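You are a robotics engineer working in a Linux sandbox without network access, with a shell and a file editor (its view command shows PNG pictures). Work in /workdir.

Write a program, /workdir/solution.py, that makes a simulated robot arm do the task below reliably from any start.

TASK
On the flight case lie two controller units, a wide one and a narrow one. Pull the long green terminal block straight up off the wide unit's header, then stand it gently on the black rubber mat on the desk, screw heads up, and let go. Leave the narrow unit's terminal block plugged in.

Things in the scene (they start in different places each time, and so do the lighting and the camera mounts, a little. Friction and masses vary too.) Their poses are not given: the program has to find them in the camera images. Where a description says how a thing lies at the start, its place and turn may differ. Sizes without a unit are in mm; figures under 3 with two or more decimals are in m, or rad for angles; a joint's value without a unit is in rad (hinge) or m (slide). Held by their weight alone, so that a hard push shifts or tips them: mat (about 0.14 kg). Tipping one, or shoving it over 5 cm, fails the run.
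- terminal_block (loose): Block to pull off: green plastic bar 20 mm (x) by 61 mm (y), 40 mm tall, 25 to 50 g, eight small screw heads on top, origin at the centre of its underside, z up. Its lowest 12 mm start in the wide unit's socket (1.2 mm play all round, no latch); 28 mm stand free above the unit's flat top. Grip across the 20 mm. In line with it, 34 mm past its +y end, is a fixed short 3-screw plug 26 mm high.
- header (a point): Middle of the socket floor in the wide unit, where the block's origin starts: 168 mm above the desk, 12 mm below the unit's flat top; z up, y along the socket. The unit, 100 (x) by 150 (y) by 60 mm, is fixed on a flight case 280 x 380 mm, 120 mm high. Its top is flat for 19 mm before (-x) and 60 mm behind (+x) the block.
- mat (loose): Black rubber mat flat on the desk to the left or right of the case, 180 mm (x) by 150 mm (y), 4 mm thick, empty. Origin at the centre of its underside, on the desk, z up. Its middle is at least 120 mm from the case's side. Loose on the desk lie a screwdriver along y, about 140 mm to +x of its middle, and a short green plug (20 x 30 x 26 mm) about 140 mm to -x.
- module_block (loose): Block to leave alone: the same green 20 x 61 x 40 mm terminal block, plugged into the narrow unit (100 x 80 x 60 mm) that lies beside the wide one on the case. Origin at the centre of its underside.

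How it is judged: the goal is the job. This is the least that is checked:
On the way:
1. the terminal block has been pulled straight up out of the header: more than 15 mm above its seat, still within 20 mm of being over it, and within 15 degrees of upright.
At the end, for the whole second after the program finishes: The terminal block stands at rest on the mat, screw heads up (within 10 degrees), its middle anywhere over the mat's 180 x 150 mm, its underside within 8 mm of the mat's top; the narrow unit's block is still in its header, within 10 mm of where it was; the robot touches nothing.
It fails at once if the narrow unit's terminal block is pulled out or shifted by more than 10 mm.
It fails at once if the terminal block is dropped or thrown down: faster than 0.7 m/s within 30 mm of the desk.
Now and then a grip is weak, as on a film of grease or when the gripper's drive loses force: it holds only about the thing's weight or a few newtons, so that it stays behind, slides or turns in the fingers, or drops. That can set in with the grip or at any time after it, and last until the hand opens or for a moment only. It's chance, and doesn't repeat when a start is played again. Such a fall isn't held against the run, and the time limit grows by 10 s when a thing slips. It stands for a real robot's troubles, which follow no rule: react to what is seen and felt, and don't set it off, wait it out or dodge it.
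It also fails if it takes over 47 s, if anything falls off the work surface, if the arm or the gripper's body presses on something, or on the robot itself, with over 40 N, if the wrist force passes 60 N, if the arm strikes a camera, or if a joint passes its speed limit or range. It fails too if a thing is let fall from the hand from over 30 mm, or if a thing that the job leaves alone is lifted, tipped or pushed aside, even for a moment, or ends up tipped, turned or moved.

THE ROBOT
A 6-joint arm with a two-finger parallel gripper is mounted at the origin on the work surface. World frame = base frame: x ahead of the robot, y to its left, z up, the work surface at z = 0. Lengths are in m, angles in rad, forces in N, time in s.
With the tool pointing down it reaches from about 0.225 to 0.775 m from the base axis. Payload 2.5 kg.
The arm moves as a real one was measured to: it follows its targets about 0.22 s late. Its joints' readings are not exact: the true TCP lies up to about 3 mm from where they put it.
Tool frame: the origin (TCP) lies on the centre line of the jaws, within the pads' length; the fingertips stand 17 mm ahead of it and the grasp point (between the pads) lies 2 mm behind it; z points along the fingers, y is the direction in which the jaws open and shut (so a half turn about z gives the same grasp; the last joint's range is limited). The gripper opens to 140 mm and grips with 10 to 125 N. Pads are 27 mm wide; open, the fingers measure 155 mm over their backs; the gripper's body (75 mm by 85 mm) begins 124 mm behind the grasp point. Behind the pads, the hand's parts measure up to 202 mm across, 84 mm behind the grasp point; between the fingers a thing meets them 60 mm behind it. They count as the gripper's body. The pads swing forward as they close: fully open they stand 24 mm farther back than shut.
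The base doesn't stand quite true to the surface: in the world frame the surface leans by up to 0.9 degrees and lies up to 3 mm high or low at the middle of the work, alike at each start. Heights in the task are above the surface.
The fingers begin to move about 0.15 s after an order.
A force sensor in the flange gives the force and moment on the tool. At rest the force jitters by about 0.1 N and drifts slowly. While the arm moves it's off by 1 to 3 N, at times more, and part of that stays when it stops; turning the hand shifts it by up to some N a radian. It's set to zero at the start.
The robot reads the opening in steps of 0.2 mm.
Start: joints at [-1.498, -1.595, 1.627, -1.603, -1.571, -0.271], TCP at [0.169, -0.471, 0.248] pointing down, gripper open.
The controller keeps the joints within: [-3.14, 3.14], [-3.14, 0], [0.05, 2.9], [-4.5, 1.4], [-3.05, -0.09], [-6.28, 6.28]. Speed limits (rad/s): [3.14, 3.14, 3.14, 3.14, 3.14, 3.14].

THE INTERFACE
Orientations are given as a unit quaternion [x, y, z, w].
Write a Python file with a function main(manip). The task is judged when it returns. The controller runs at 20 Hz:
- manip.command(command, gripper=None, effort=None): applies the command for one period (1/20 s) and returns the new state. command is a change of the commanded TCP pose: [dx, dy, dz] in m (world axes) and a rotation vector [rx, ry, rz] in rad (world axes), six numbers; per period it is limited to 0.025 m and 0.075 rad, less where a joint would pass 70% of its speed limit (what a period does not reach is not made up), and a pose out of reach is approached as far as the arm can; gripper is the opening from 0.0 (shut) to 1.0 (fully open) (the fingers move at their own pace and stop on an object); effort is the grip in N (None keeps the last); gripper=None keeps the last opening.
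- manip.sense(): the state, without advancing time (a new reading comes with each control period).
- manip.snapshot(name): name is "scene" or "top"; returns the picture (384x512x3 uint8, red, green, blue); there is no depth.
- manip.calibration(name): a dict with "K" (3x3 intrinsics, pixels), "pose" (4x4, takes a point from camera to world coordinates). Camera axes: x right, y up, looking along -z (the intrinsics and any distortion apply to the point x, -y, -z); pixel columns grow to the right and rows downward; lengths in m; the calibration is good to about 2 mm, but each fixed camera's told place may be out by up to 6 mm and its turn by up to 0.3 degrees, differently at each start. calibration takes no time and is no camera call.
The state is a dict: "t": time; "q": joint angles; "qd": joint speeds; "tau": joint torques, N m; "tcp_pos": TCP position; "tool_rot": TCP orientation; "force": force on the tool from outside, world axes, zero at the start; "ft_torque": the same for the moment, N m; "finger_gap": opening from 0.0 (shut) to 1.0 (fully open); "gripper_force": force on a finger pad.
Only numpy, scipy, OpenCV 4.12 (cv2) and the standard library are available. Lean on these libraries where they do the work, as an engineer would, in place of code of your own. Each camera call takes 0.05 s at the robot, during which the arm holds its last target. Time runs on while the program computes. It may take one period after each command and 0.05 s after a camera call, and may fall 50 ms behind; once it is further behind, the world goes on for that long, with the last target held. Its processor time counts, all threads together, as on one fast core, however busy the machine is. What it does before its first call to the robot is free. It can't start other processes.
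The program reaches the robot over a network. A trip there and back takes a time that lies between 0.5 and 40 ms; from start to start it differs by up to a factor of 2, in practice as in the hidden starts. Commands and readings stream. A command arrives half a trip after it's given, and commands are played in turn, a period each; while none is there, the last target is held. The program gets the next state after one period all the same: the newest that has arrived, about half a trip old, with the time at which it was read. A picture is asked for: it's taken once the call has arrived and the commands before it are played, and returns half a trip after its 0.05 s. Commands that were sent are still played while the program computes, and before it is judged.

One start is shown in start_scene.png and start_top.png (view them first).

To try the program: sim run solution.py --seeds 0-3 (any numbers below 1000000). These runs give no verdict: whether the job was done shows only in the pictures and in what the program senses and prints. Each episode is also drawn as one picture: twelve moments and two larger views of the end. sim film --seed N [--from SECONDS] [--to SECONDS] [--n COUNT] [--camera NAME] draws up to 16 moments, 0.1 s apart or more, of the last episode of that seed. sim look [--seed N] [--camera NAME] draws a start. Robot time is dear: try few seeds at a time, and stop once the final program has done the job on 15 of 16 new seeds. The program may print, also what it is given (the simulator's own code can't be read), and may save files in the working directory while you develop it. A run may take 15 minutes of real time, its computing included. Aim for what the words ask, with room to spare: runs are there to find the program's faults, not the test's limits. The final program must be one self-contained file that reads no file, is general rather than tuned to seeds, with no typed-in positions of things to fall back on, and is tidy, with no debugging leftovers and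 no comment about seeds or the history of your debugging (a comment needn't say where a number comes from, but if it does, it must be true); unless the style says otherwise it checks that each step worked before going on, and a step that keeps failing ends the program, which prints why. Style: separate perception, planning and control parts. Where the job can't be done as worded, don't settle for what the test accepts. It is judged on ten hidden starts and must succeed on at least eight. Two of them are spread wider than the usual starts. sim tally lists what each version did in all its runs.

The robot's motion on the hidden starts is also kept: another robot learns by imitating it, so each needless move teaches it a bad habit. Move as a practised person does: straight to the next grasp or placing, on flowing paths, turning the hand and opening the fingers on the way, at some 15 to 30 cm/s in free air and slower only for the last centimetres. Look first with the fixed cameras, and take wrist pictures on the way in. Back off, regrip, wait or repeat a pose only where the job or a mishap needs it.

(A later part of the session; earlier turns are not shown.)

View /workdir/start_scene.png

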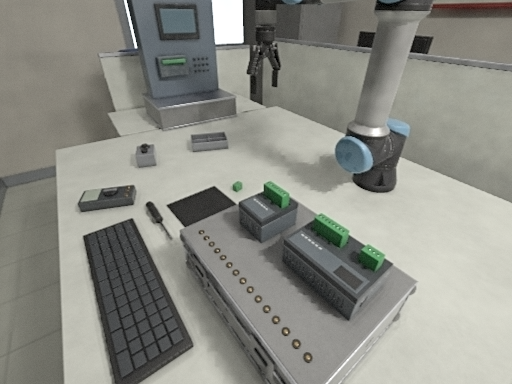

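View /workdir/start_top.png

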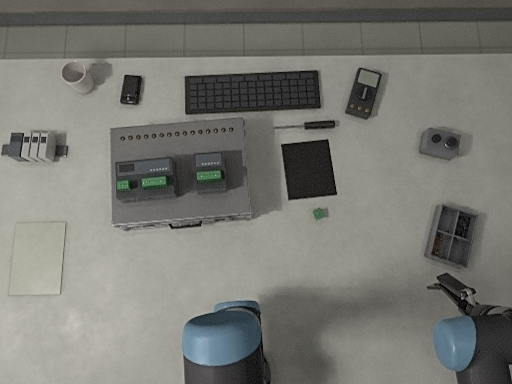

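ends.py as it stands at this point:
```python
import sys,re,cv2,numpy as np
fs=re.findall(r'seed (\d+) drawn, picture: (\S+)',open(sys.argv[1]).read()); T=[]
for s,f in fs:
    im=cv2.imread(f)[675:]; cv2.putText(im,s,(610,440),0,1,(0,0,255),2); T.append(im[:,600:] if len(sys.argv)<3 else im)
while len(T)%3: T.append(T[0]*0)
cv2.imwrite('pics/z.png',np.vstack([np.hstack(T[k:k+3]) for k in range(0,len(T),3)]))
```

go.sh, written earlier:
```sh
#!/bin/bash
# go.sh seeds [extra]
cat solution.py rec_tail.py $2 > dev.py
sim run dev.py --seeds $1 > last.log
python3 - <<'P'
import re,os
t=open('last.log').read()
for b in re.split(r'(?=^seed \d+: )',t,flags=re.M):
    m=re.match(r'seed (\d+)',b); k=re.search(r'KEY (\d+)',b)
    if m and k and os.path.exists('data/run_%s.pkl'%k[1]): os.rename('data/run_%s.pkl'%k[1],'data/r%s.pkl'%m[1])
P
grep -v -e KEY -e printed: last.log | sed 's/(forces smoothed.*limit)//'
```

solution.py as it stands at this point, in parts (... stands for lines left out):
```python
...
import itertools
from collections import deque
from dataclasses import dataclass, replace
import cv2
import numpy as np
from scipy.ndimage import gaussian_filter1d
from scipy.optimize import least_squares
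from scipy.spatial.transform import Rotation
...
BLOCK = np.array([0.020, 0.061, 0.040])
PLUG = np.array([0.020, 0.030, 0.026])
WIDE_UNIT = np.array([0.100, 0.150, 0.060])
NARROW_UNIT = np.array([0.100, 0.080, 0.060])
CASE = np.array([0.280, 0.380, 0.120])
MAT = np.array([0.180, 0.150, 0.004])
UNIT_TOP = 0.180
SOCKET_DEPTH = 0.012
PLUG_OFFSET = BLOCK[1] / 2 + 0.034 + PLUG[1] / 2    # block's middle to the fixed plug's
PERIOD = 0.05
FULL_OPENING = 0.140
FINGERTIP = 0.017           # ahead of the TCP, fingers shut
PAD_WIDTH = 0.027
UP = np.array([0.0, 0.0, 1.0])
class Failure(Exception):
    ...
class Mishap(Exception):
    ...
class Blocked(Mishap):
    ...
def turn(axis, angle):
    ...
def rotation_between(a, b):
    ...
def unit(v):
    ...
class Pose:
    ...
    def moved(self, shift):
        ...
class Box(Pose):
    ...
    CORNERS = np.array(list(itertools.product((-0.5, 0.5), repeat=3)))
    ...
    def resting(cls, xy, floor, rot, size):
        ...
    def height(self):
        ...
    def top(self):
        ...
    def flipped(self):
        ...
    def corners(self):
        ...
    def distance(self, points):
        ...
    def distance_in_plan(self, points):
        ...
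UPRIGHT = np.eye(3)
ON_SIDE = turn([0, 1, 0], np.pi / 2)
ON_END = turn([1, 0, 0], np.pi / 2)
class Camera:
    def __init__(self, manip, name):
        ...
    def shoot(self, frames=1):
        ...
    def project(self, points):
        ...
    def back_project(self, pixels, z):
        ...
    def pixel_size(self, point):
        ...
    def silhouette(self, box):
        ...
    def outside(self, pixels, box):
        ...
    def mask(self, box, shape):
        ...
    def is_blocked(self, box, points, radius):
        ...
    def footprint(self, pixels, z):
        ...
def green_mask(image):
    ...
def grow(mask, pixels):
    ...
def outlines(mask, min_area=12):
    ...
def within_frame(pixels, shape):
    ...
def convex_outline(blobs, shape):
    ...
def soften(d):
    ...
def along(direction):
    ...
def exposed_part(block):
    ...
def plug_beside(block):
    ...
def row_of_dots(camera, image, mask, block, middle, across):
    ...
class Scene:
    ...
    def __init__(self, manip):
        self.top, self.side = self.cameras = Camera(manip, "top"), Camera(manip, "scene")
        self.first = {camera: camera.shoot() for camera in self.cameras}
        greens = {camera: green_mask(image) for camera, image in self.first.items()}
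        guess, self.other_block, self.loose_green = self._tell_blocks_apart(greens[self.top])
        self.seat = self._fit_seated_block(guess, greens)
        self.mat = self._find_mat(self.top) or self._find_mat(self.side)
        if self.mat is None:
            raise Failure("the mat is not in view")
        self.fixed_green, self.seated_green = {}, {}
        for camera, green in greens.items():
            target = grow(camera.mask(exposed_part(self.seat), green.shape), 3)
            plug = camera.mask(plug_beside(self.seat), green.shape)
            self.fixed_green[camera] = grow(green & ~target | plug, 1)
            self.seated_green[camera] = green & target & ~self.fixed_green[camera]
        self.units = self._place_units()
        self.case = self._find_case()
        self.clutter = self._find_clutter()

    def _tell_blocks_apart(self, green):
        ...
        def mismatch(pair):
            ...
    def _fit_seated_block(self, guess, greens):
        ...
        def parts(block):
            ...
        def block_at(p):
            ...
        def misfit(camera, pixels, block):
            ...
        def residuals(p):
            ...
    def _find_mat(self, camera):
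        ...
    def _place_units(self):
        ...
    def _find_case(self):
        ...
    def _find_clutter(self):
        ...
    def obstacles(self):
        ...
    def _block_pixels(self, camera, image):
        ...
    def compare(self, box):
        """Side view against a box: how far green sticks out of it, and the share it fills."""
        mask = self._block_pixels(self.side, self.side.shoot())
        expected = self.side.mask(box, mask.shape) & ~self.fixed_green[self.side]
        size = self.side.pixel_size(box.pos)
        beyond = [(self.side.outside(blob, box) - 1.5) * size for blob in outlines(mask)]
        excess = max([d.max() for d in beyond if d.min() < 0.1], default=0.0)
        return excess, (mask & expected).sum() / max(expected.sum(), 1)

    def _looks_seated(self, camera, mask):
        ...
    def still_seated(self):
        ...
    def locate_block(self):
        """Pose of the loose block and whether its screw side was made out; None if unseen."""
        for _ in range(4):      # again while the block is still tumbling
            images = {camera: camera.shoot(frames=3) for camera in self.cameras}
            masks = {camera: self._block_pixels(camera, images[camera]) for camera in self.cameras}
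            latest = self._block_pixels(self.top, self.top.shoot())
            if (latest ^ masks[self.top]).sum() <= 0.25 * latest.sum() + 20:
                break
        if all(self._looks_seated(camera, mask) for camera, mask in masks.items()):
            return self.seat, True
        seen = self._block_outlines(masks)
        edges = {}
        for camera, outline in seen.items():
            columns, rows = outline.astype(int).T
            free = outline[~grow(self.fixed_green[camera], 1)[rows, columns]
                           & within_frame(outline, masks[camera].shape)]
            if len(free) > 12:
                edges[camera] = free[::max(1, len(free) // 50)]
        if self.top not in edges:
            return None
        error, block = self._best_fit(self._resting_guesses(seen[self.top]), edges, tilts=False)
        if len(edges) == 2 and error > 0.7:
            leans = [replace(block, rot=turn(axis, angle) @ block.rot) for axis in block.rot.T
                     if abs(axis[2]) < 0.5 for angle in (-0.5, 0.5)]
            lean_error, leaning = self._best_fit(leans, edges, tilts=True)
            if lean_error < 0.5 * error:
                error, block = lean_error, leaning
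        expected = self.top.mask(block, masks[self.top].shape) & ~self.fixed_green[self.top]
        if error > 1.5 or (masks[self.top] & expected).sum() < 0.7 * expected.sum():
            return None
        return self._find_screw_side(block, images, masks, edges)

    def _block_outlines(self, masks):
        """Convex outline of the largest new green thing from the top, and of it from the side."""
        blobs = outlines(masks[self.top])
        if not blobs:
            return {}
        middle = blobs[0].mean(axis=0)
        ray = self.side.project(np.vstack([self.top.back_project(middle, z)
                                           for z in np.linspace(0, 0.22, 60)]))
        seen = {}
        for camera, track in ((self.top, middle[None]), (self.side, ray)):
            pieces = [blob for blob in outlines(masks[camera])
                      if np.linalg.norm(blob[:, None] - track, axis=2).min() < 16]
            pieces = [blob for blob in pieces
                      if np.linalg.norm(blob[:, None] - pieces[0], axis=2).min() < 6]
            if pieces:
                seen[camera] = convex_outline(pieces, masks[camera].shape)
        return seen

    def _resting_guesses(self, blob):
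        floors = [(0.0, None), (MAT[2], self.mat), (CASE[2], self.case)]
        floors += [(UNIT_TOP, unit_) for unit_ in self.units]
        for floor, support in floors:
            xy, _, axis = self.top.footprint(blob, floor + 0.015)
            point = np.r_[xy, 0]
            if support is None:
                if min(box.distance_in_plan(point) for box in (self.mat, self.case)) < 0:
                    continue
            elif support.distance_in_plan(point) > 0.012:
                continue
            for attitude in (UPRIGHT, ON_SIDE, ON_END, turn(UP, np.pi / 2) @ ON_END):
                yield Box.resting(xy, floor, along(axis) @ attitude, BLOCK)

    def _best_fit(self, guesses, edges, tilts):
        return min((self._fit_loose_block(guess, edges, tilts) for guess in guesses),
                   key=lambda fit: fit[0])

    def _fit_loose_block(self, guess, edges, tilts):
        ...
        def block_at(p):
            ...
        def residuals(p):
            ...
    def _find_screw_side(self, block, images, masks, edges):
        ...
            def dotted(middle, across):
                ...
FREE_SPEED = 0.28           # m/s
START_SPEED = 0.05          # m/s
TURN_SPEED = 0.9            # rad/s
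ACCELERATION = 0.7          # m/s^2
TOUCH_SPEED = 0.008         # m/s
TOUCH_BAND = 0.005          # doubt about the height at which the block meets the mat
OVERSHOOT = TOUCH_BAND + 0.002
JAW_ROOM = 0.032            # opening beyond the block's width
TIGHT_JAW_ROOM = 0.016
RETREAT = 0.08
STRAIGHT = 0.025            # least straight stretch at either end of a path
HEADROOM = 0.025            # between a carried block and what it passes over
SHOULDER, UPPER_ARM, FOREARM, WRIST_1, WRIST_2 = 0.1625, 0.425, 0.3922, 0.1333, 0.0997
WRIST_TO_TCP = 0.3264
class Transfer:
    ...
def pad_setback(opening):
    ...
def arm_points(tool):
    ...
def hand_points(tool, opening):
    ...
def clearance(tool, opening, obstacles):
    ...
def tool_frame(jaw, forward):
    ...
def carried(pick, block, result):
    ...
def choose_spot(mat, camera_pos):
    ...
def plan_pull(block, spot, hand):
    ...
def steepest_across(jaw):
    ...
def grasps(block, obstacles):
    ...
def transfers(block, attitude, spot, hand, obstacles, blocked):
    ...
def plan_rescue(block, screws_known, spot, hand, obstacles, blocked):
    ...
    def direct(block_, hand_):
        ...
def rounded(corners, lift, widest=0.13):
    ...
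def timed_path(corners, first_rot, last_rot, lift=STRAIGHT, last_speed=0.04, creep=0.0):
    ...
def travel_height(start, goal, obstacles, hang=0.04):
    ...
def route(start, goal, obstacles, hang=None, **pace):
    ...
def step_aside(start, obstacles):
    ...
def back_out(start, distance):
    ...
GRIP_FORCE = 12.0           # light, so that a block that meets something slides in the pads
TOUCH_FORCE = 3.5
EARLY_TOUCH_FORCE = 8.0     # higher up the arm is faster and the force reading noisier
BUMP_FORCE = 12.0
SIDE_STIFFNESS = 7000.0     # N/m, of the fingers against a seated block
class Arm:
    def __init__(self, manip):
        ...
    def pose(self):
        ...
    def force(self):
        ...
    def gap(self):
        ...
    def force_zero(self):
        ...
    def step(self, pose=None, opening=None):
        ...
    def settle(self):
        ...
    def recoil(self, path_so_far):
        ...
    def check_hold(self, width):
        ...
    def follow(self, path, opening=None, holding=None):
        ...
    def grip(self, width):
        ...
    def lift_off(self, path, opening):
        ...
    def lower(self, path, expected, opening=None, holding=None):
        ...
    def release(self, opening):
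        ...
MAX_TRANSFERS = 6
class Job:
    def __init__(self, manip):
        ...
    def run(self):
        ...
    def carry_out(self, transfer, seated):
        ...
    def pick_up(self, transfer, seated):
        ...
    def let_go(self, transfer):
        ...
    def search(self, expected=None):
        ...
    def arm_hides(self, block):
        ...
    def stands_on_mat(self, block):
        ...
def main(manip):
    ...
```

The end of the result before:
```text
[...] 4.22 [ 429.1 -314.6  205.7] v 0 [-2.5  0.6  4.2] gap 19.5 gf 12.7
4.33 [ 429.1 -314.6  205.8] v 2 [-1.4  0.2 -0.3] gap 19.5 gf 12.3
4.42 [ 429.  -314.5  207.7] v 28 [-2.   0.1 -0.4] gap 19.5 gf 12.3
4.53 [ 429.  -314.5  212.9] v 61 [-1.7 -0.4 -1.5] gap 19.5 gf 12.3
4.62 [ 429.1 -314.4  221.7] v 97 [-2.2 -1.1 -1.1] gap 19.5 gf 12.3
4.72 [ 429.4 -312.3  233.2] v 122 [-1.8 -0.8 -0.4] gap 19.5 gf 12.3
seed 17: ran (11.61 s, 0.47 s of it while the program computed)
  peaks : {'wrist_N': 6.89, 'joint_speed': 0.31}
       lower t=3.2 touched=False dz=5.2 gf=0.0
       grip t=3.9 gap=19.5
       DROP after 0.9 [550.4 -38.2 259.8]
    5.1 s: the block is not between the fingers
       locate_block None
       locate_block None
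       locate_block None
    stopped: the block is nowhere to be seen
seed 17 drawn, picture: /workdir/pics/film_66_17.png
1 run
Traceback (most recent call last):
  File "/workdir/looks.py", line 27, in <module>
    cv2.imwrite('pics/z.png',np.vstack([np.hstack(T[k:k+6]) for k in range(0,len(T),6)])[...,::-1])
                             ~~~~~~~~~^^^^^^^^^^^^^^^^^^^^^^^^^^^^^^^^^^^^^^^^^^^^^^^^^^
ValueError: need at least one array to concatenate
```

```bash
cd /workdir; python3 - <<'E'
import pickle,numpy as np, solution as S
np.set_printoptions(precision=1,suppress=True,linewidth=200)
L,I,C=pickle.load(open('data/r17.pkl','rb'))
class M:
    def calibration(s,n): return C[n]
    def snapshot(s,n): return [x[2] for x in I if x[1]==n][0]
sc=S.Scene(M()); im=np.mean([x[2] for x in I if x[1]=='top'][-4:-1],0).astype('f')
m=sc._block_pixels(sc.top,im); print(m.sum()); r=im[178:205:2,268:280]; print((r[...,1]-r[...,[0,2]].max(2)).round()); print(r[6,:,1])
print(m[178:205:2,268:280].astype(int))
E
```

```text
135
[[-1. -0.  0.  1.  2.  2.  2.  2.  1.  1.  1.  1.]
 [ 0.  1.  2.  4.  4.  5.  5.  4.  3.  2.  1.  1.]
 [ 1.  2.  4.  6.  8.  9. 10.  8.  6.  4.  2.  1.]
 [ 1.  3.  5.  8. 10. 12. 11. 10.  7.  5.  3.  1.]
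 [ 1.  3.  5.  8. 10. 11. 12. 10.  7.  4.  2.  2.]
 [ 1.  3.  5.  8. 10. 11. 11.  9.  7.  4.  2.  1.]
 [ 1.  3.  6.  8. 11. 12. 12. 10.  7.  4.  3.  1.]
 [ 1.  4.  6.  9. 11. 12. 12. 10.  7.  4.  2.  2.]
 [ 2.  4.  6.  9. 11. 12. 11. 10.  6.  4.  2.  2.]
 [ 1.  4.  7.  9. 11. 12. 11. 10.  7.  4.  3.  1.]
 [ 2.  4.  6.  9. 11. 12. 12. 10.  7.  4.  2.  1.]
 [ 1.  2.  5.  8. 10. 11. 11.  8.  6.  4.  2.  1.]
 [ 0.  1.  3.  5.  7.  8.  7.  5.  3.  2.  1.  1.]
 [-1. -1.  0.  1.  2.  3.  3.  2.  2.  1.  1.  1.]]
[111.  100.7  60.7  74.7  66.3  61.3  59.3  64.   90.3  90.7  92.3  90.7]
[[0 0 0 0 0 0 0 0 0 0 0 0]
 [0 0 0 0 0 0 0 0 0 0 0 0]
 [0 0 0 1 1 1 1 1 1 0 0 0]
 [0 0 0 1 1 1 1 1 1 0 0 0]
 [0 0 0 1 1 1 1 1 1 0 0 0]
 [0 0 0 1 1 1 1 1 1 0 0 0]
 [0 0 1 1 1 1 1 1 1 0 0 0]
 [0 0 1 1 1 1 1 1 1 0 0 0]
 [0 0 1 1 1 1 1 1 1 0 0 0]
 [0 0 1 1 1 1 1 1 1 0 0 0]
 [0 0 1 1 1 1 1 1 1 0 0 0]
 [0 0 0 1 1 1 1 1 0 0 0 0]
 [0 0 0 0 1 1 1 0 0 0 0 0]
 [0 0 0 0 0 0 0 0 0 0 0 0]]
```

```bash
cd /workdir; python3 - <<'E'
import pickle,numpy as np, solution as S
np.set_printoptions(precision=1,suppress=True,linewidth=200)
L,I,C=pickle.load(open('data/r17.pkl','rb'))
class M:
    k=0
    def calibration(s,n): return C[n]
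    def snapshot(s,n): return [x[2] for x in I if x[1]==n][s.k]
m=M();sc=S.Scene(m); m.k=-2
f=S.Scene._fit_loose_block
def g(s,gu,e,tilts):
    r=f(s,gu,e,tilts); print([c.name for c in e],round(r[0],2),r[1].pos*1e3,r[1].rot[2],sc.case.distance_in_plan(r[1].pos)*1e3); return r
S.Scene._fit_loose_block=g
print(sc.locate_block())
E
```

```text
['top', 'scene'] 6.21 [ 475.4 -100.1   22.8] [0. 0. 1.] 33.70925039353423
['top', 'scene'] 7.44 [ 483.2 -106.2   12.5] [-1.  0.  0.] 39.37730189165592
['top', 'scene'] 6.04 [488.2 -84.4  33.1] [0. 1. 0.] 17.33201046458774
['top', 'scene'] 5.78 [487.3 -96.6  33.4] [0. 1. 0.] 29.503674069862235
['top', 'scene'] 1.45 [481.5 -77.8 139.9] [0. 0. 1.] 11.120378815665411
['top', 'scene'] 2.05 [481.4 -98.  129.1] [-1.  0.  0.] 31.241640681988507
['top', 'scene'] 1.56 [472.5 -76.1 150.3] [0. 1. 0.] 9.864060630306232
['top', 'scene'] 2.09 [474.8 -89.2 150.5] [0. 1. 0.] 22.862520721361136
['top', 'scene'] 1.57 [484.5 -78.9 138.4] [ 0.  -0.5  0.9] 12.016553058484119
['top', 'scene'] 1.44 [484.  -78.  136.2] [0.  0.4 0.9] 11.118656961139589
['top', 'scene'] 1.45 [482.4 -78.1 136.5] [0.  0.1 1. ] 11.331479606043748
['top', 'scene'] 1.43 [481.7 -78.2 136. ] [0.  0.1 1. ] 11.50228573898887
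None
```

```bash
cd /workdir; python3 - <<'E'
t=open('solution.py').read()
i=t.index("        error, block = self._best_fit(self._resting"); j=t.index("    def _block_outlines")
t=t[:i]+'''        error, block = self._fit_pose(seen[self.top], edges)
        if error > 1.3 and self.side in edges:      # the side view shows something else
            del edges[self.side]
            error, block = self._fit_pose(seen[self.top], edges)
        expected = self.top.mask(block, masks[self.top].shape) & ~self.fixed_green[self.top]
        if error > 1.3 or (masks[self.top] & expected).sum() < 0.7 * expected.sum():
            return None
        return self._find_screw_side(block, images, masks, edges)

    def _fit_pose(self, outline, edges):
        """The block lying flat on one of its faces or, if both views insist, leaning."""
        error, block = self._best_fit(self._resting_guesses(outline), edges, tilts=False)
        if len(edges) == 2 and error > 0.7:
            leans = [replace(block, rot=turn(axis, angle) @ block.rot) for axis in block.rot.T
                     if abs(axis[2]) < 0.5 for angle in (-0.5, 0.5)]
            lean_error, leaning = self._best_fit(leans, edges, tilts=True)
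            if lean_error < 0.5 * error:
                return lean_error, leaning
        return error, block

'''+t[j:]
t=t.replace("support.distance_in_plan(point) > 0.012","support.distance_in_plan(point) > 0.008")
open('solution.py','w').write(t)
E
python3 looks.py 17 18 19 10 2>&1 | tail -16;  ./go.sh 17-17 drop.py
```

```text
17 5.6 (array([490.07, -80.76,  30.5 ]), array([-0.98,  0.21,  0.  ]), np.False_)
17 7.9 (array([490.82, -80.86,  30.49]), array([-0.98,  0.21,  0.  ]), np.False_)
17 9.9 (array([490.68, -80.83,  30.5 ]), array([-0.98,  0.21,  0.  ]), np.False_)
18 5.2 None
18 7.8 (array([447.53, -16.  ,   9.95]), array([-0.99,  0.14,  0.  ]), np.False_)
18 17.2 None
18 19.7 (array([585.11, 216.19,  14.41]), array([-0.99,  0.17, -0.  ]), np.True_)
18 28.1 (array([583.84, 217.42,  23.91]), array([0., 0., 1.]), np.True_)
19 6.5 None
19 9.4 (array([716.9 , 217.91,  10.22]), array([-0.13,  0.99, -0.  ]), np.True_)
19 19.7 None
19 22.5 (array([591.7 , 335.26,  24.38]), array([0., 0., 1.]), np.True_)
10 6.2 None
10 8.2 (array([532.05, 169.31, 185.14]), array([0.1 , 0.59, 0.8 ]), np.True_)
10 17.2 (array([ 503.23, -244.65,   24.09]), array([0., 0., 1.]), np.True_)
10 19.6 (array([ 501.45, -246.38,   24.17]), array([0., 0., 1.]), np.True_)
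seed 17: ran (17.17 s, 1.11 s of it while the program computed)
  peaks : {'wrist_N': 6.89, 'joint_speed': 0.31}
       lower t=3.2 touched=False dz=5.2 gf=0.0
       grip t=3.9 gap=19.5
       DROP after 0.9 [550.4 -38.2 259.8]
    5.1 s: the block is not between the fingers
       locate_block [489.4 -80.4  30.5] x[-0.2 -1.   0. ] y[ 0. -0.  1.] z[-1.   0.2  0. ] False
       lower t=8.7 touched=False dz=1.3 gf=0.0
    9.5 s: the fingers did not close on the block
       locate_block None
       locate_block None
       locate_block [489.1 -80.   30.5] x[-0.2 -1.   0. ] y[ 0. -0.  1.] z[-1.   0.2  0. ] False
    stopped: the block lies where the hand cannot get at it
seed 17 drawn, picture: /workdir/pics/film_67_17.png
1 run
```

```bash
cd /workdir; python3 - <<'E'
import numpy as np, solution as S, looks
np.set_printoptions(precision=1,suppress=True,linewidth=200)
f=S.Scene._fit_loose_block
def g(s,gu,e,tilts):
    r=f(s,gu,e,tilts)
    if len(e)==1: print(round(r[0],2),r[1].pos*1e3,r[1].rot[2],round(s.case.distance_in_plan(r[1].pos)*1e3))
    return r
S.Scene._fit_loose_block=g
for x in looks.each('17'): print()
E
```

```text
0.83 [495.  -81.4  19.9] [0. 0. 1.] 14
1.82 [494.3 -67.3   9.9] [-1.  0.  0.] 0
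0.77 [489.4 -80.4  30.5] [0. 1. 0.] 13
2.11 [492.1 -93.9  30.5] [0. 1. 0.] 27
0.77 [489.4 -80.4  30.5] [0. 1. 0.] 13

0.95 [482.2 -70.9  20. ] [0. 0. 1.] 4
1.15 [497.9 -54.7  10. ] [-1.  0.  0.] -13
1.07 [513.5 -85.3  30.5] [0. 1. 0.] 17
0.96 [503.  -97.9  30.5] [0. 1. 0.] 30

1.02 [514.  -87.5  20. ] [0. 0. 1.] 19
1.27 [ 497.9 -111.4   10. ] [-1.  0.  0.] 44
1.06 [504.6 -84.5  30.5] [0. 1. 0.] 17
0.9 [495.6 -97.1  30.5] [0. 1. 0.] 30

0.83 [500.5 -83.1  20. ] [0. 0. 1.] 15
1.79 [ 499.4 -100.    10. ] [-1.  0.  0.] 32
0.62 [489.1 -80.   30.5] [0. 1. 0.] 13
1.58 [491.1 -94.   30.5] [0. 1. 0.] 27
0.62 [489.1 -80.   30.4] [0. 1. 0.] 13
```

```bash
cd /workdir; python3 - <<'E'
t=open('solution.py').read()
a="""        return min((self._fit_loose_block(guess, edges, tilts) for guess in guesses),
                   key=lambda fit: fit[0])
"""
assert a in t
t=t.replace(a,'''        """The best fit; with one view to go by, the unstable pose on end must fit much better."""
        on_end_penalty = 0.5 if len(edges) == 1 else 0.0
        return min((self._fit_loose_block(guess, edges, tilts) for guess in guesses),
                   key=lambda fit: fit[0] * (1 + on_end_penalty * abs(fit[1].rot[2, 1])))
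''')
open('solution.py','w').write(t)
E
awk 'length>100' solution.py; ./go.sh 17-17 drop.py; cp last.log a.log; sim run solution.py --seeds 200-207 > b.log; cat b.log >> a.log; grep -v -e drawn -e printed b.log | sed 's/(forces smoothed.*limit)//'; python3 ends.py a.log
```

View /workdir/pics/z.png

```text
seed 17: ran (52.15 s, 1.11 s of it while the program computed)
  peaks : {'wrist_N': 13.27, 'joint_speed': 0.62}
       lower t=3.2 touched=False dz=5.2 gf=0.0
       grip t=3.9 gap=19.5
       DROP after 0.9 [550.4 -38.2 259.8]
    5.1 s: the block is not between the fingers
       locate_block [495.  -81.4  19.9] x[ 0.1  1.  -0. ] y[ 1.  -0.1  0. ] z[-0. -0. -1.] True
       lower t=8.7 touched=False dz=1.3 gf=0.0
       grip t=9.3 gap=60.8
       lower t=13.3 touched=True dz=6.7 gf=12.1
       compare excess 99.8 filled 0.88
       carry_out False trim [ 2.2 -0.2  0. ]
       locate_block [ 520.6 -292.9   14.2] x[-0. -0. -1.] y[ 0.8 -0.6  0. ] z[-0.6 -0.8  0. ] False
       locate_block [ 521.2 -290.7   14.4] x[-0. -0. -1.] y[ 0.8 -0.6  0. ] z[-0.6 -0.8  0. ] False
       lower t=20.0 touched=False dz=1.3 gf=0.0
       grip t=20.7 gap=60.4
       lower t=23.8 touched=True dz=5.4 gf=19.5
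       compare excess 101.4 filled 0.91
       carry_out False trim [ 2.2 -0.2  0. ]
       locate_block [ 520.6 -293.1   24.1] x[ 0.5  0.8 -0. ] y[ 0.8 -0.5  0. ] z[-0. -0. -1.] True
       locate_block [ 520.1 -292.3   24.2] x[ 0.6  0.8 -0. ] y[ 0.8 -0.6  0. ] z[-0. -0. -1.] True
       lower t=31.5 touched=False dz=1.3 gf=0.0
       grip t=32.1 gap=19.4
       lower t=35.7 touched=True dz=1.5 gf=14.2
       compare excess 114.5 filled 0.94
       carry_out False trim [ 2.2 -0.2  0. ]
       locate_block [ 516.6 -289.4   34.6] x[-0.6 -0.8  0. ] y[ 0. -0.  1.] z[-0.8  0.6  0. ] False
       locate_block [ 517.2 -289.7   34.6] x[-0.6 -0.8  0. ] y[ 0. -0.  1.] z[-0.8  0.6  0. ] False
       lower t=42.4 touched=False dz=1.3 gf=0.0
       grip t=43.1 gap=19.4
       lower t=46.6 touched=True dz=1.6 gf=14.7
       compare excess 105.0 filled 0.91
       carry_out False trim [ 2.2 -0.2  0. ]
       locate_block [ 516.6 -289.5   24.3] x[-0.5 -0.9  0. ] y[ 0.9 -0.5  0. ] z[0. 0. 1.] True
       locate_block [ 517.7 -290.3   24.3] x[-0.5 -0.9  0. ] y[ 0.9 -0.5  0. ] z[0. 0. 1.] True
    done: the block stands on the mat
seed 17 drawn, picture: /workdir/pics/film_68_17.png
1 run
seed 200: ran (9.96 s)
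  peaks : {'wrist_N': 11.56, 'joint_speed': 0.32}
    done: the block stands on the mat
seed 201: ran (9.76 s)
  peaks : {'wrist_N': 16.42, 'joint_speed': 0.3}
    done: the block stands on the mat
seed 202: ran (10.71 s)
  peaks : {'wrist_N': 31.33, 'joint_speed': 0.31}
    done: the block stands on the mat
seed 203: ran (10.16 s)
  peaks : {'wrist_N': 12.88, 'joint_speed': 0.29}
    done: the block stands on the mat
seed 204: ran (10.26 s)
  peaks : {'wrist_N': 21.2, 'joint_speed': 0.34}
    done: the block stands on the mat
seed 205: ran (10.06 s)
  peaks : {'wrist_N': 14.32, 'joint_speed': 0.31}
    done: the block stands on the mat
seed 206: ran (10.86 s)
  peaks : {'wrist_N': 12.87, 'joint_speed': 0.33}
    4.2 s: the grip gave way; gripping again
    done: the block stands on the mat
seed 207: ran (11.11 s)
  peaks : {'wrist_N': 8.61, 'joint_speed': 0.34}
    done: the block stands on the mat
8 run
```

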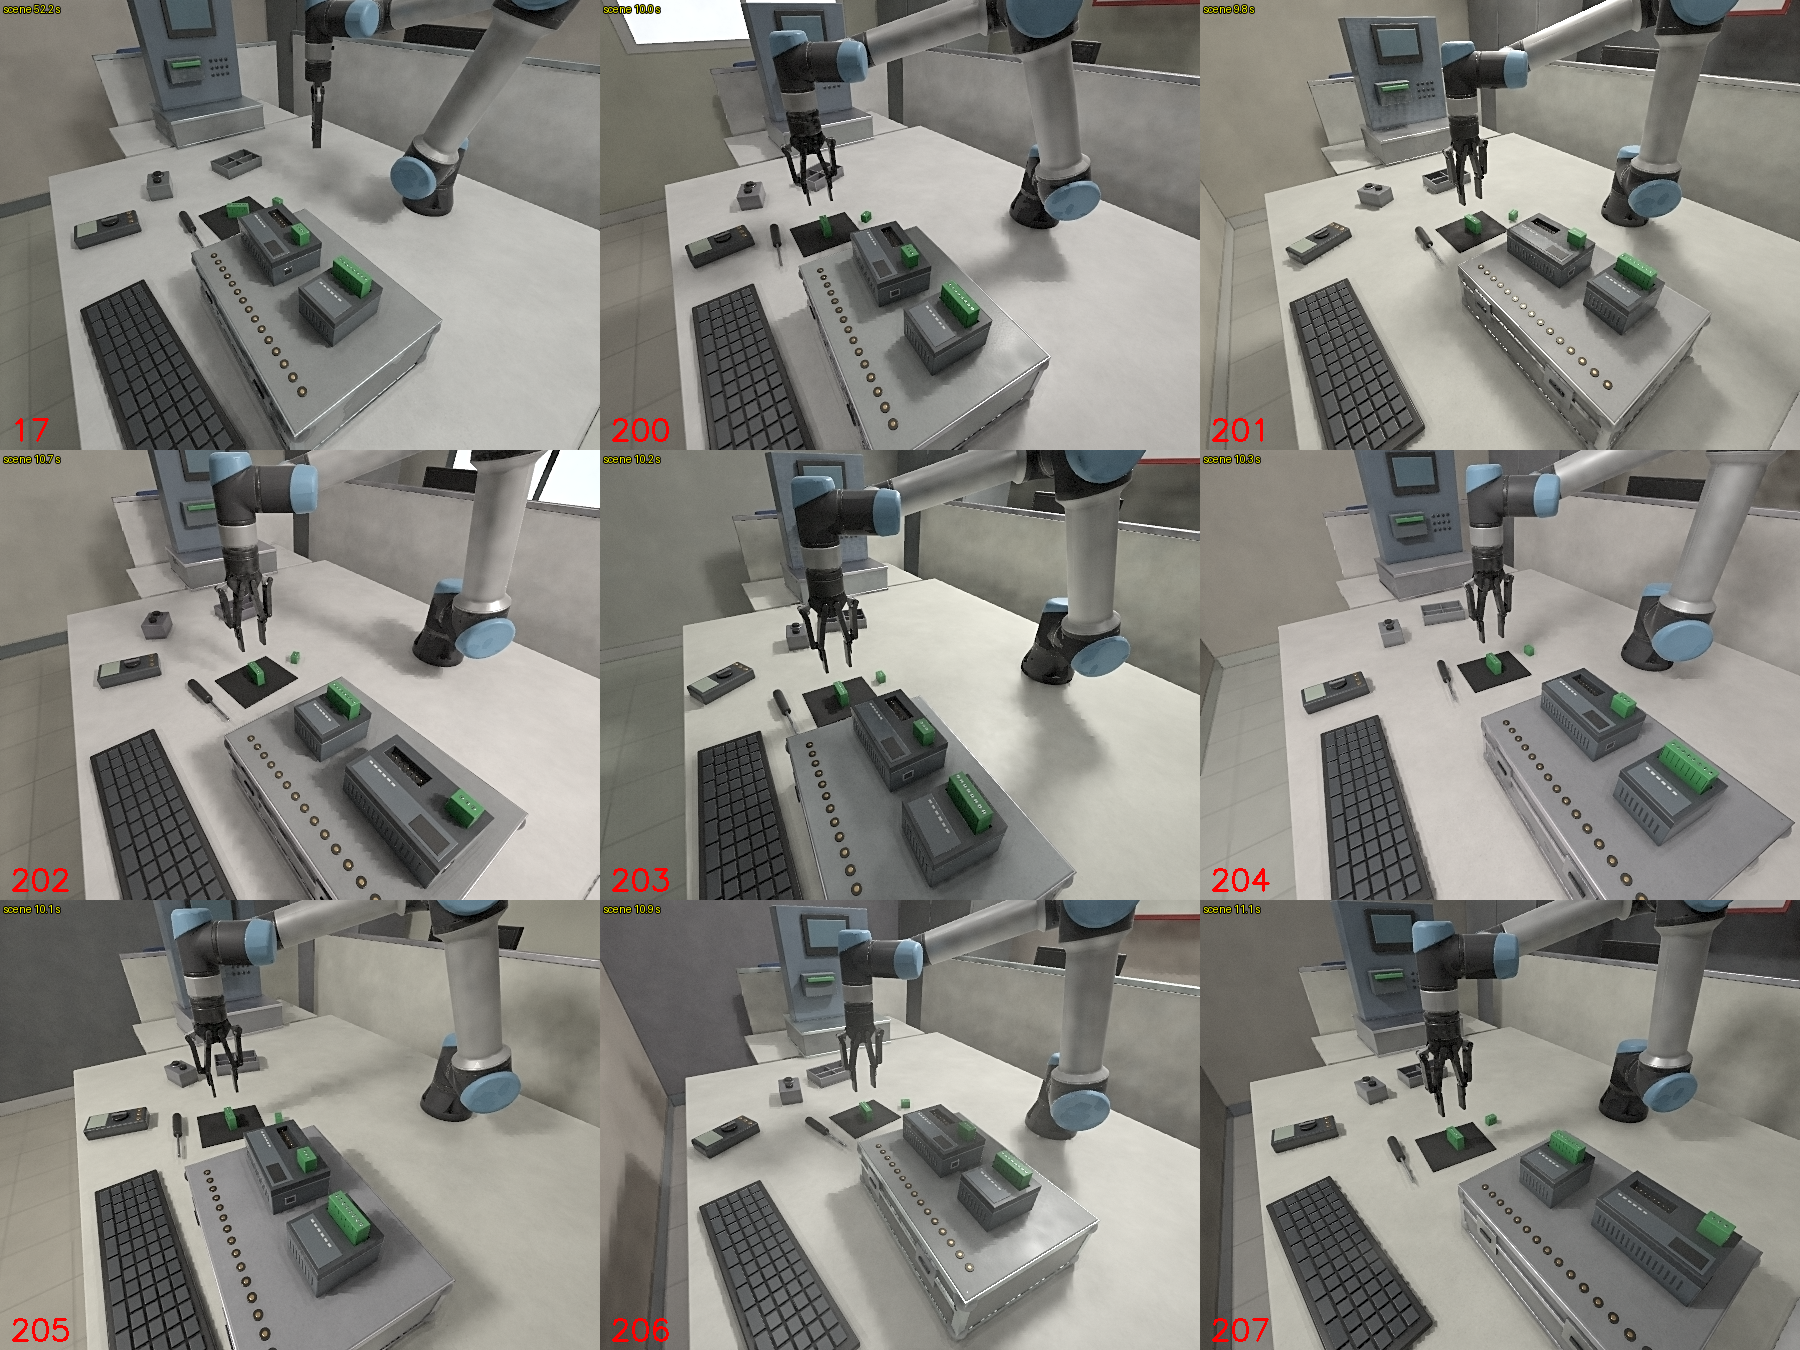

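```bash
cd /workdir; python3 - <<'E'
import pickle,numpy as np,cv2, solution as S
L,I,C=pickle.load(open('data/r17.pkl','rb'))
class M:
    def calibration(s,n): return C[n]
    def snapshot(s,n): return [x[2] for x in I if x[1]==n][0]
sc=S.Scene(M()); im=[x[2] for x in I if x[1]=='scene'][-1]; m=sc._block_pixels(sc.side,im.astype('f'))
print([(b.mean(0).round(),cv2.contourArea(b.astype('f'))) for b in S.outlines(m)])
a=I[1][2].copy(); b=im.copy(); b[m]=[255,0,0]
cv2.imwrite('pics/z.png',cv2.resize(np.hstack([x[140:240,170:300] for x in (a,im,b)]),None,fx=4,fy=4)[...,::-1])
E
```

View /workdir/pics/z.png

```text
[(array([203., 177.]), 270.0), (array([238., 170.]), 48.0)]
```

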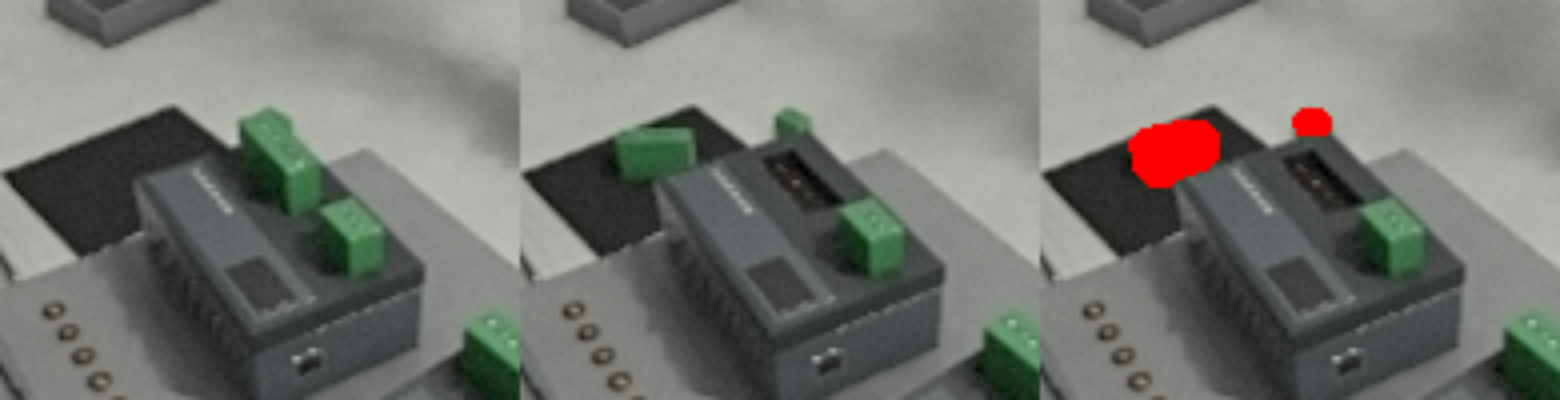

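```bash
cd /workdir; python3 - <<'E'
t=open('solution.py').read()
def rep(a,b):
    global t
    assert t.count(a)==1,a
    t=t.replace(a,b)
rep("""            plug = camera.mask(plug_beside(self.seat), green.shape)
            self.fixed_green[camera] = grow(green & ~target | plug, 1)
""","""            fixed = [green & ~target] + [camera.mask(plug, green.shape) for plug in plugs]
            self.fixed_green[camera] = grow(np.any(fixed, axis=0), 1)
""")
rep("""        self.fixed_green, self.seated_green = {}, {}
""","""        plugs = [plug_beside(self.seat)] + [Box.resting(xy, 0, along(axis), PLUG + 0.006)
                                            for xy, _, axis in self.loose_green]
        self.fixed_green, self.seated_green = {}, {}
""")
rep("if d.min() < 0.1]","if d.min() < 0.05]")
open('solution.py','w').write(t)
import pickle,numpy as np,cv2, solution as S
L,I,C=pickle.load(open('data/r17.pkl','rb'))
class M:
    def calibration(s,n): return C[n]
    def snapshot(s,n): return [x[2] for x in I if x[1]==n][0]
sc=S.Scene(M()); im=[x[2] for x in I if x[1]=='scene'][-1]
print([b.mean(0).round() for b in S.outlines(sc._block_pixels(sc.side,im.astype('f')))], sc.still_seated())
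E
sim run solution.py --seeds 300-307 > a.log; sim run solution.py --seeds 308-315 >> a.log; grep -v -e drawn -e printed a.log | sed 's/(forces smoothed.*limit)//'; python3 ends.py a.log; sim tally | tail -6; awk 'length>100' solution.py; grep -n "print(" solution.py
```

View /workdir/pics/z.png

```text
[array([203., 177.])] True
seed 300: ran (10.16 s)
  peaks : {'wrist_N': 14.02, 'joint_speed': 0.32}
    done: the block stands on the mat
seed 301: ran (9.56 s)
  peaks : {'wrist_N': 16.55, 'joint_speed': 0.27}
    done: the block stands on the mat
seed 302: ran (9.61 s)
  peaks : {'wrist_N': 15.26, 'joint_speed': 0.32}
    done: the block stands on the mat
seed 303: ran (10.56 s)
  peaks : {'wrist_N': 16.3, 'joint_speed': 0.33}
    done: the block stands on the mat
seed 304: ran (10.96 s)
  peaks : {'wrist_N': 21.1, 'joint_speed': 0.37}
    done: the block stands on the mat
seed 305: ran (10.11 s)
  peaks : {'wrist_N': 13.78, 'joint_speed': 0.33}
    done: the block stands on the mat
seed 306: ran (10.21 s)
  peaks : {'wrist_N': 1.67, 'joint_speed': 0.28}
    done: the block stands on the mat
seed 307: ran (11.21 s)
  peaks : {'wrist_N': 18.53, 'joint_speed': 0.28}
    done: the block stands on the mat
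8 run
seed 308: ran (9.76 s)
  peaks : {'wrist_N': 14.64, 'joint_speed': 0.31}
    done: the block stands on the mat
seed 309: ran (10.76 s)
  peaks : {'wrist_N': 28.08, 'joint_speed': 0.29}
    done: the block stands on the mat
seed 310: ran (10.31 s)
  peaks : {'wrist_N': 11.63, 'joint_speed': 0.28}
    done: the block stands on the mat
seed 311: ran (12.16 s)
  peaks : {'wrist_N': 29.28, 'joint_speed': 0.35}
    done: the block stands on the mat
seed 312: ran (11.51 s)
  peaks : {'wrist_N': 16.61, 'joint_speed': 0.32}
    done: the block stands on the mat
seed 313: ran (12.61 s)
  peaks : {'wrist_N': 11.11, 'joint_speed': 0.28}
    done: the block stands on the mat
seed 314: ran (10.16 s)
  peaks : {'wrist_N': 12.22, 'joint_speed': 0.36}
    done: the block stands on the mat
seed 315: ran (11.32 s)
  peaks : {'wrist_N': 19.51, 'joint_speed': 0.3}
    done: the block stands on the mat
8 run
version 14, dev.py: 1 runs, on seeds 16; peak wrist force 16 N, highest fall 6 mm, largest shift of a thing to be left alone 0 mm
version 15, dev.py: 1 runs, on seeds 17; peak wrist force 7 N, highest fall 187 mm, largest shift of a thing to be left alone 0 mm
version 16, dev.py: 1 runs, on seeds 17; peak wrist force 7 N, highest fall 177 mm, largest shift of a thing to be left alone 0 mm
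version 17, dev.py: 1 runs, on seeds 17; peak wrist force 13 N, highest fall 177 mm, largest shift of a thing to be left alone 0 mm
version 18, solution.py: 8 runs, on seeds 200-207; peak wrist force 31 N, highest fall 0 mm, largest shift of a thing to be left alone 0 mm
version 19, solution.py as it stands: 16 runs, on seeds 300-315; peak wrist force 29 N, highest fall 0 mm, largest shift of a thing to be left alone 0 mm
159:    def footprint(self, pixels, z):
261:        shapes = [self.top.footprint(blob, UNIT_TOP + 0.02) for blob in blobs]
282:        loose = [self.top.footprint(blobs[i], PLUG[2] / 2) for i in short if i != pair[1]]
330:                middle, sides, axis = camera.footprint(blob, MAT[2])
378:        shapes = [self.top.footprint(blob, 0.02) for blob in outlines(dark, 40)
474:            xy, _, axis = self.top.footprint(blob, floor + 0.015)
988:                print(f"{self.arm.state['t']:.1f} s: {mishap}")
1033:            print(f"{arm.state['t']:.1f} s: the grip gave way; gripping again")
1079:        print("done: the block stands on the mat")
1081:        print(f"stopped: {reason}")
```

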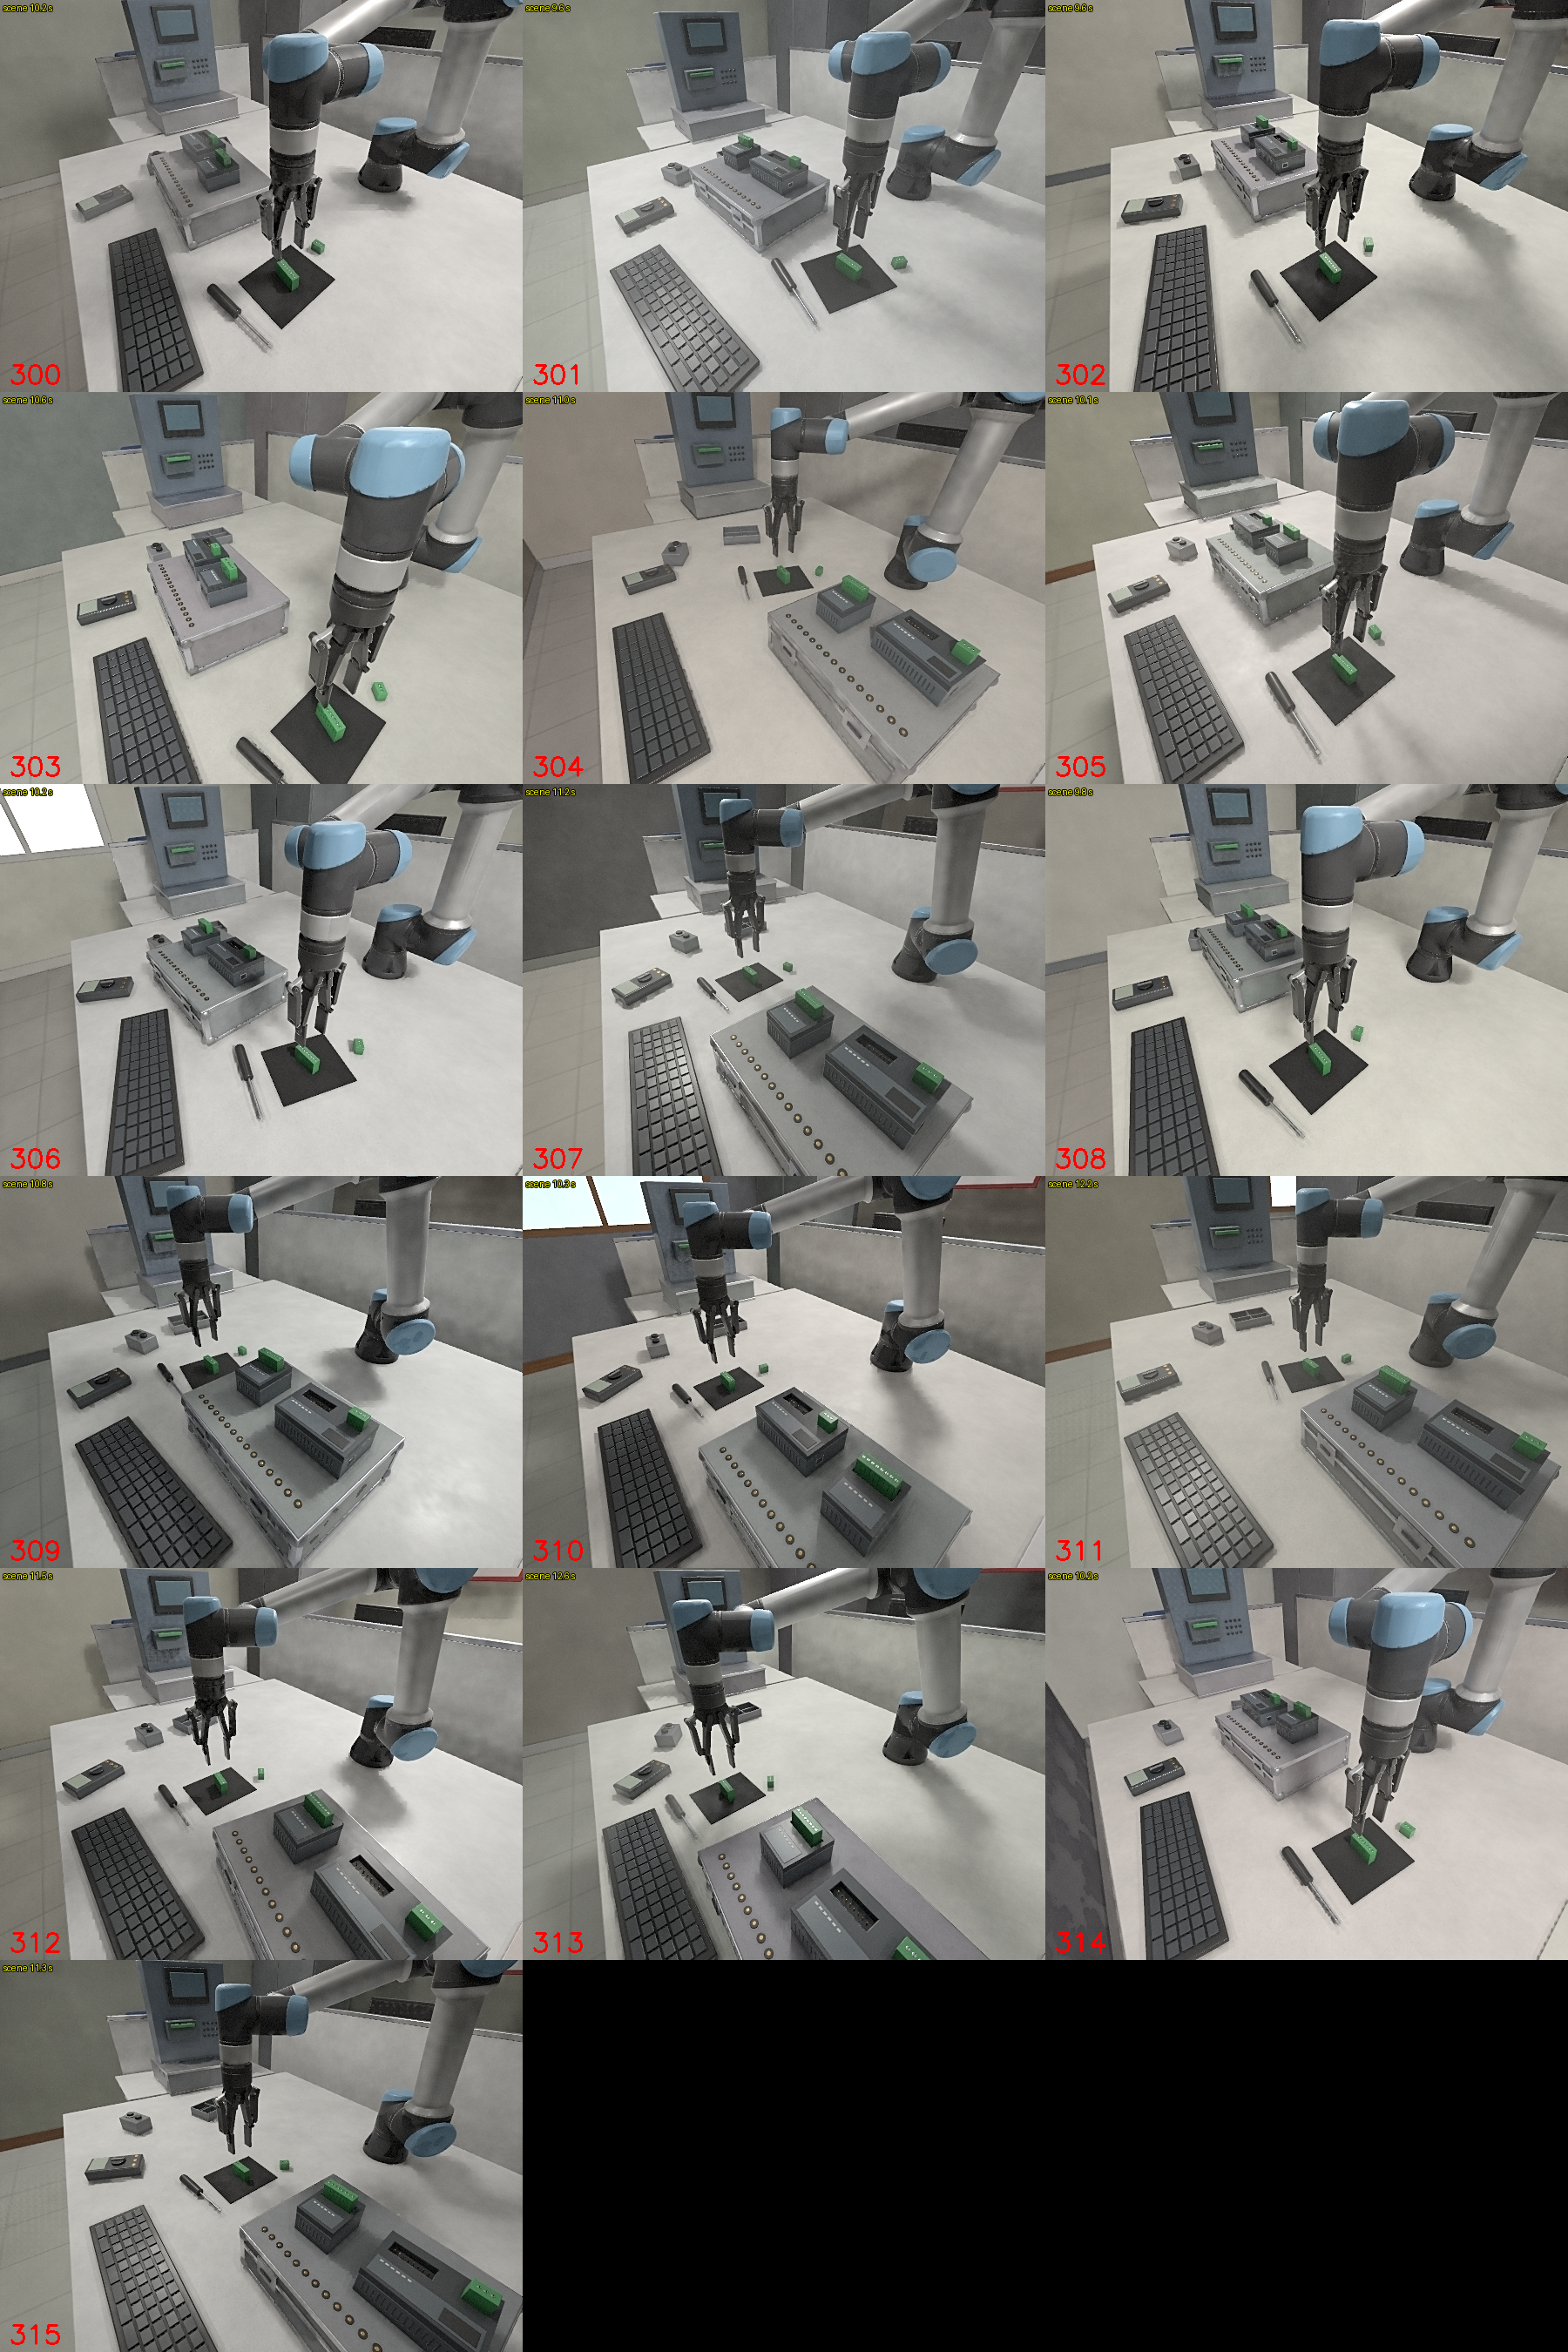

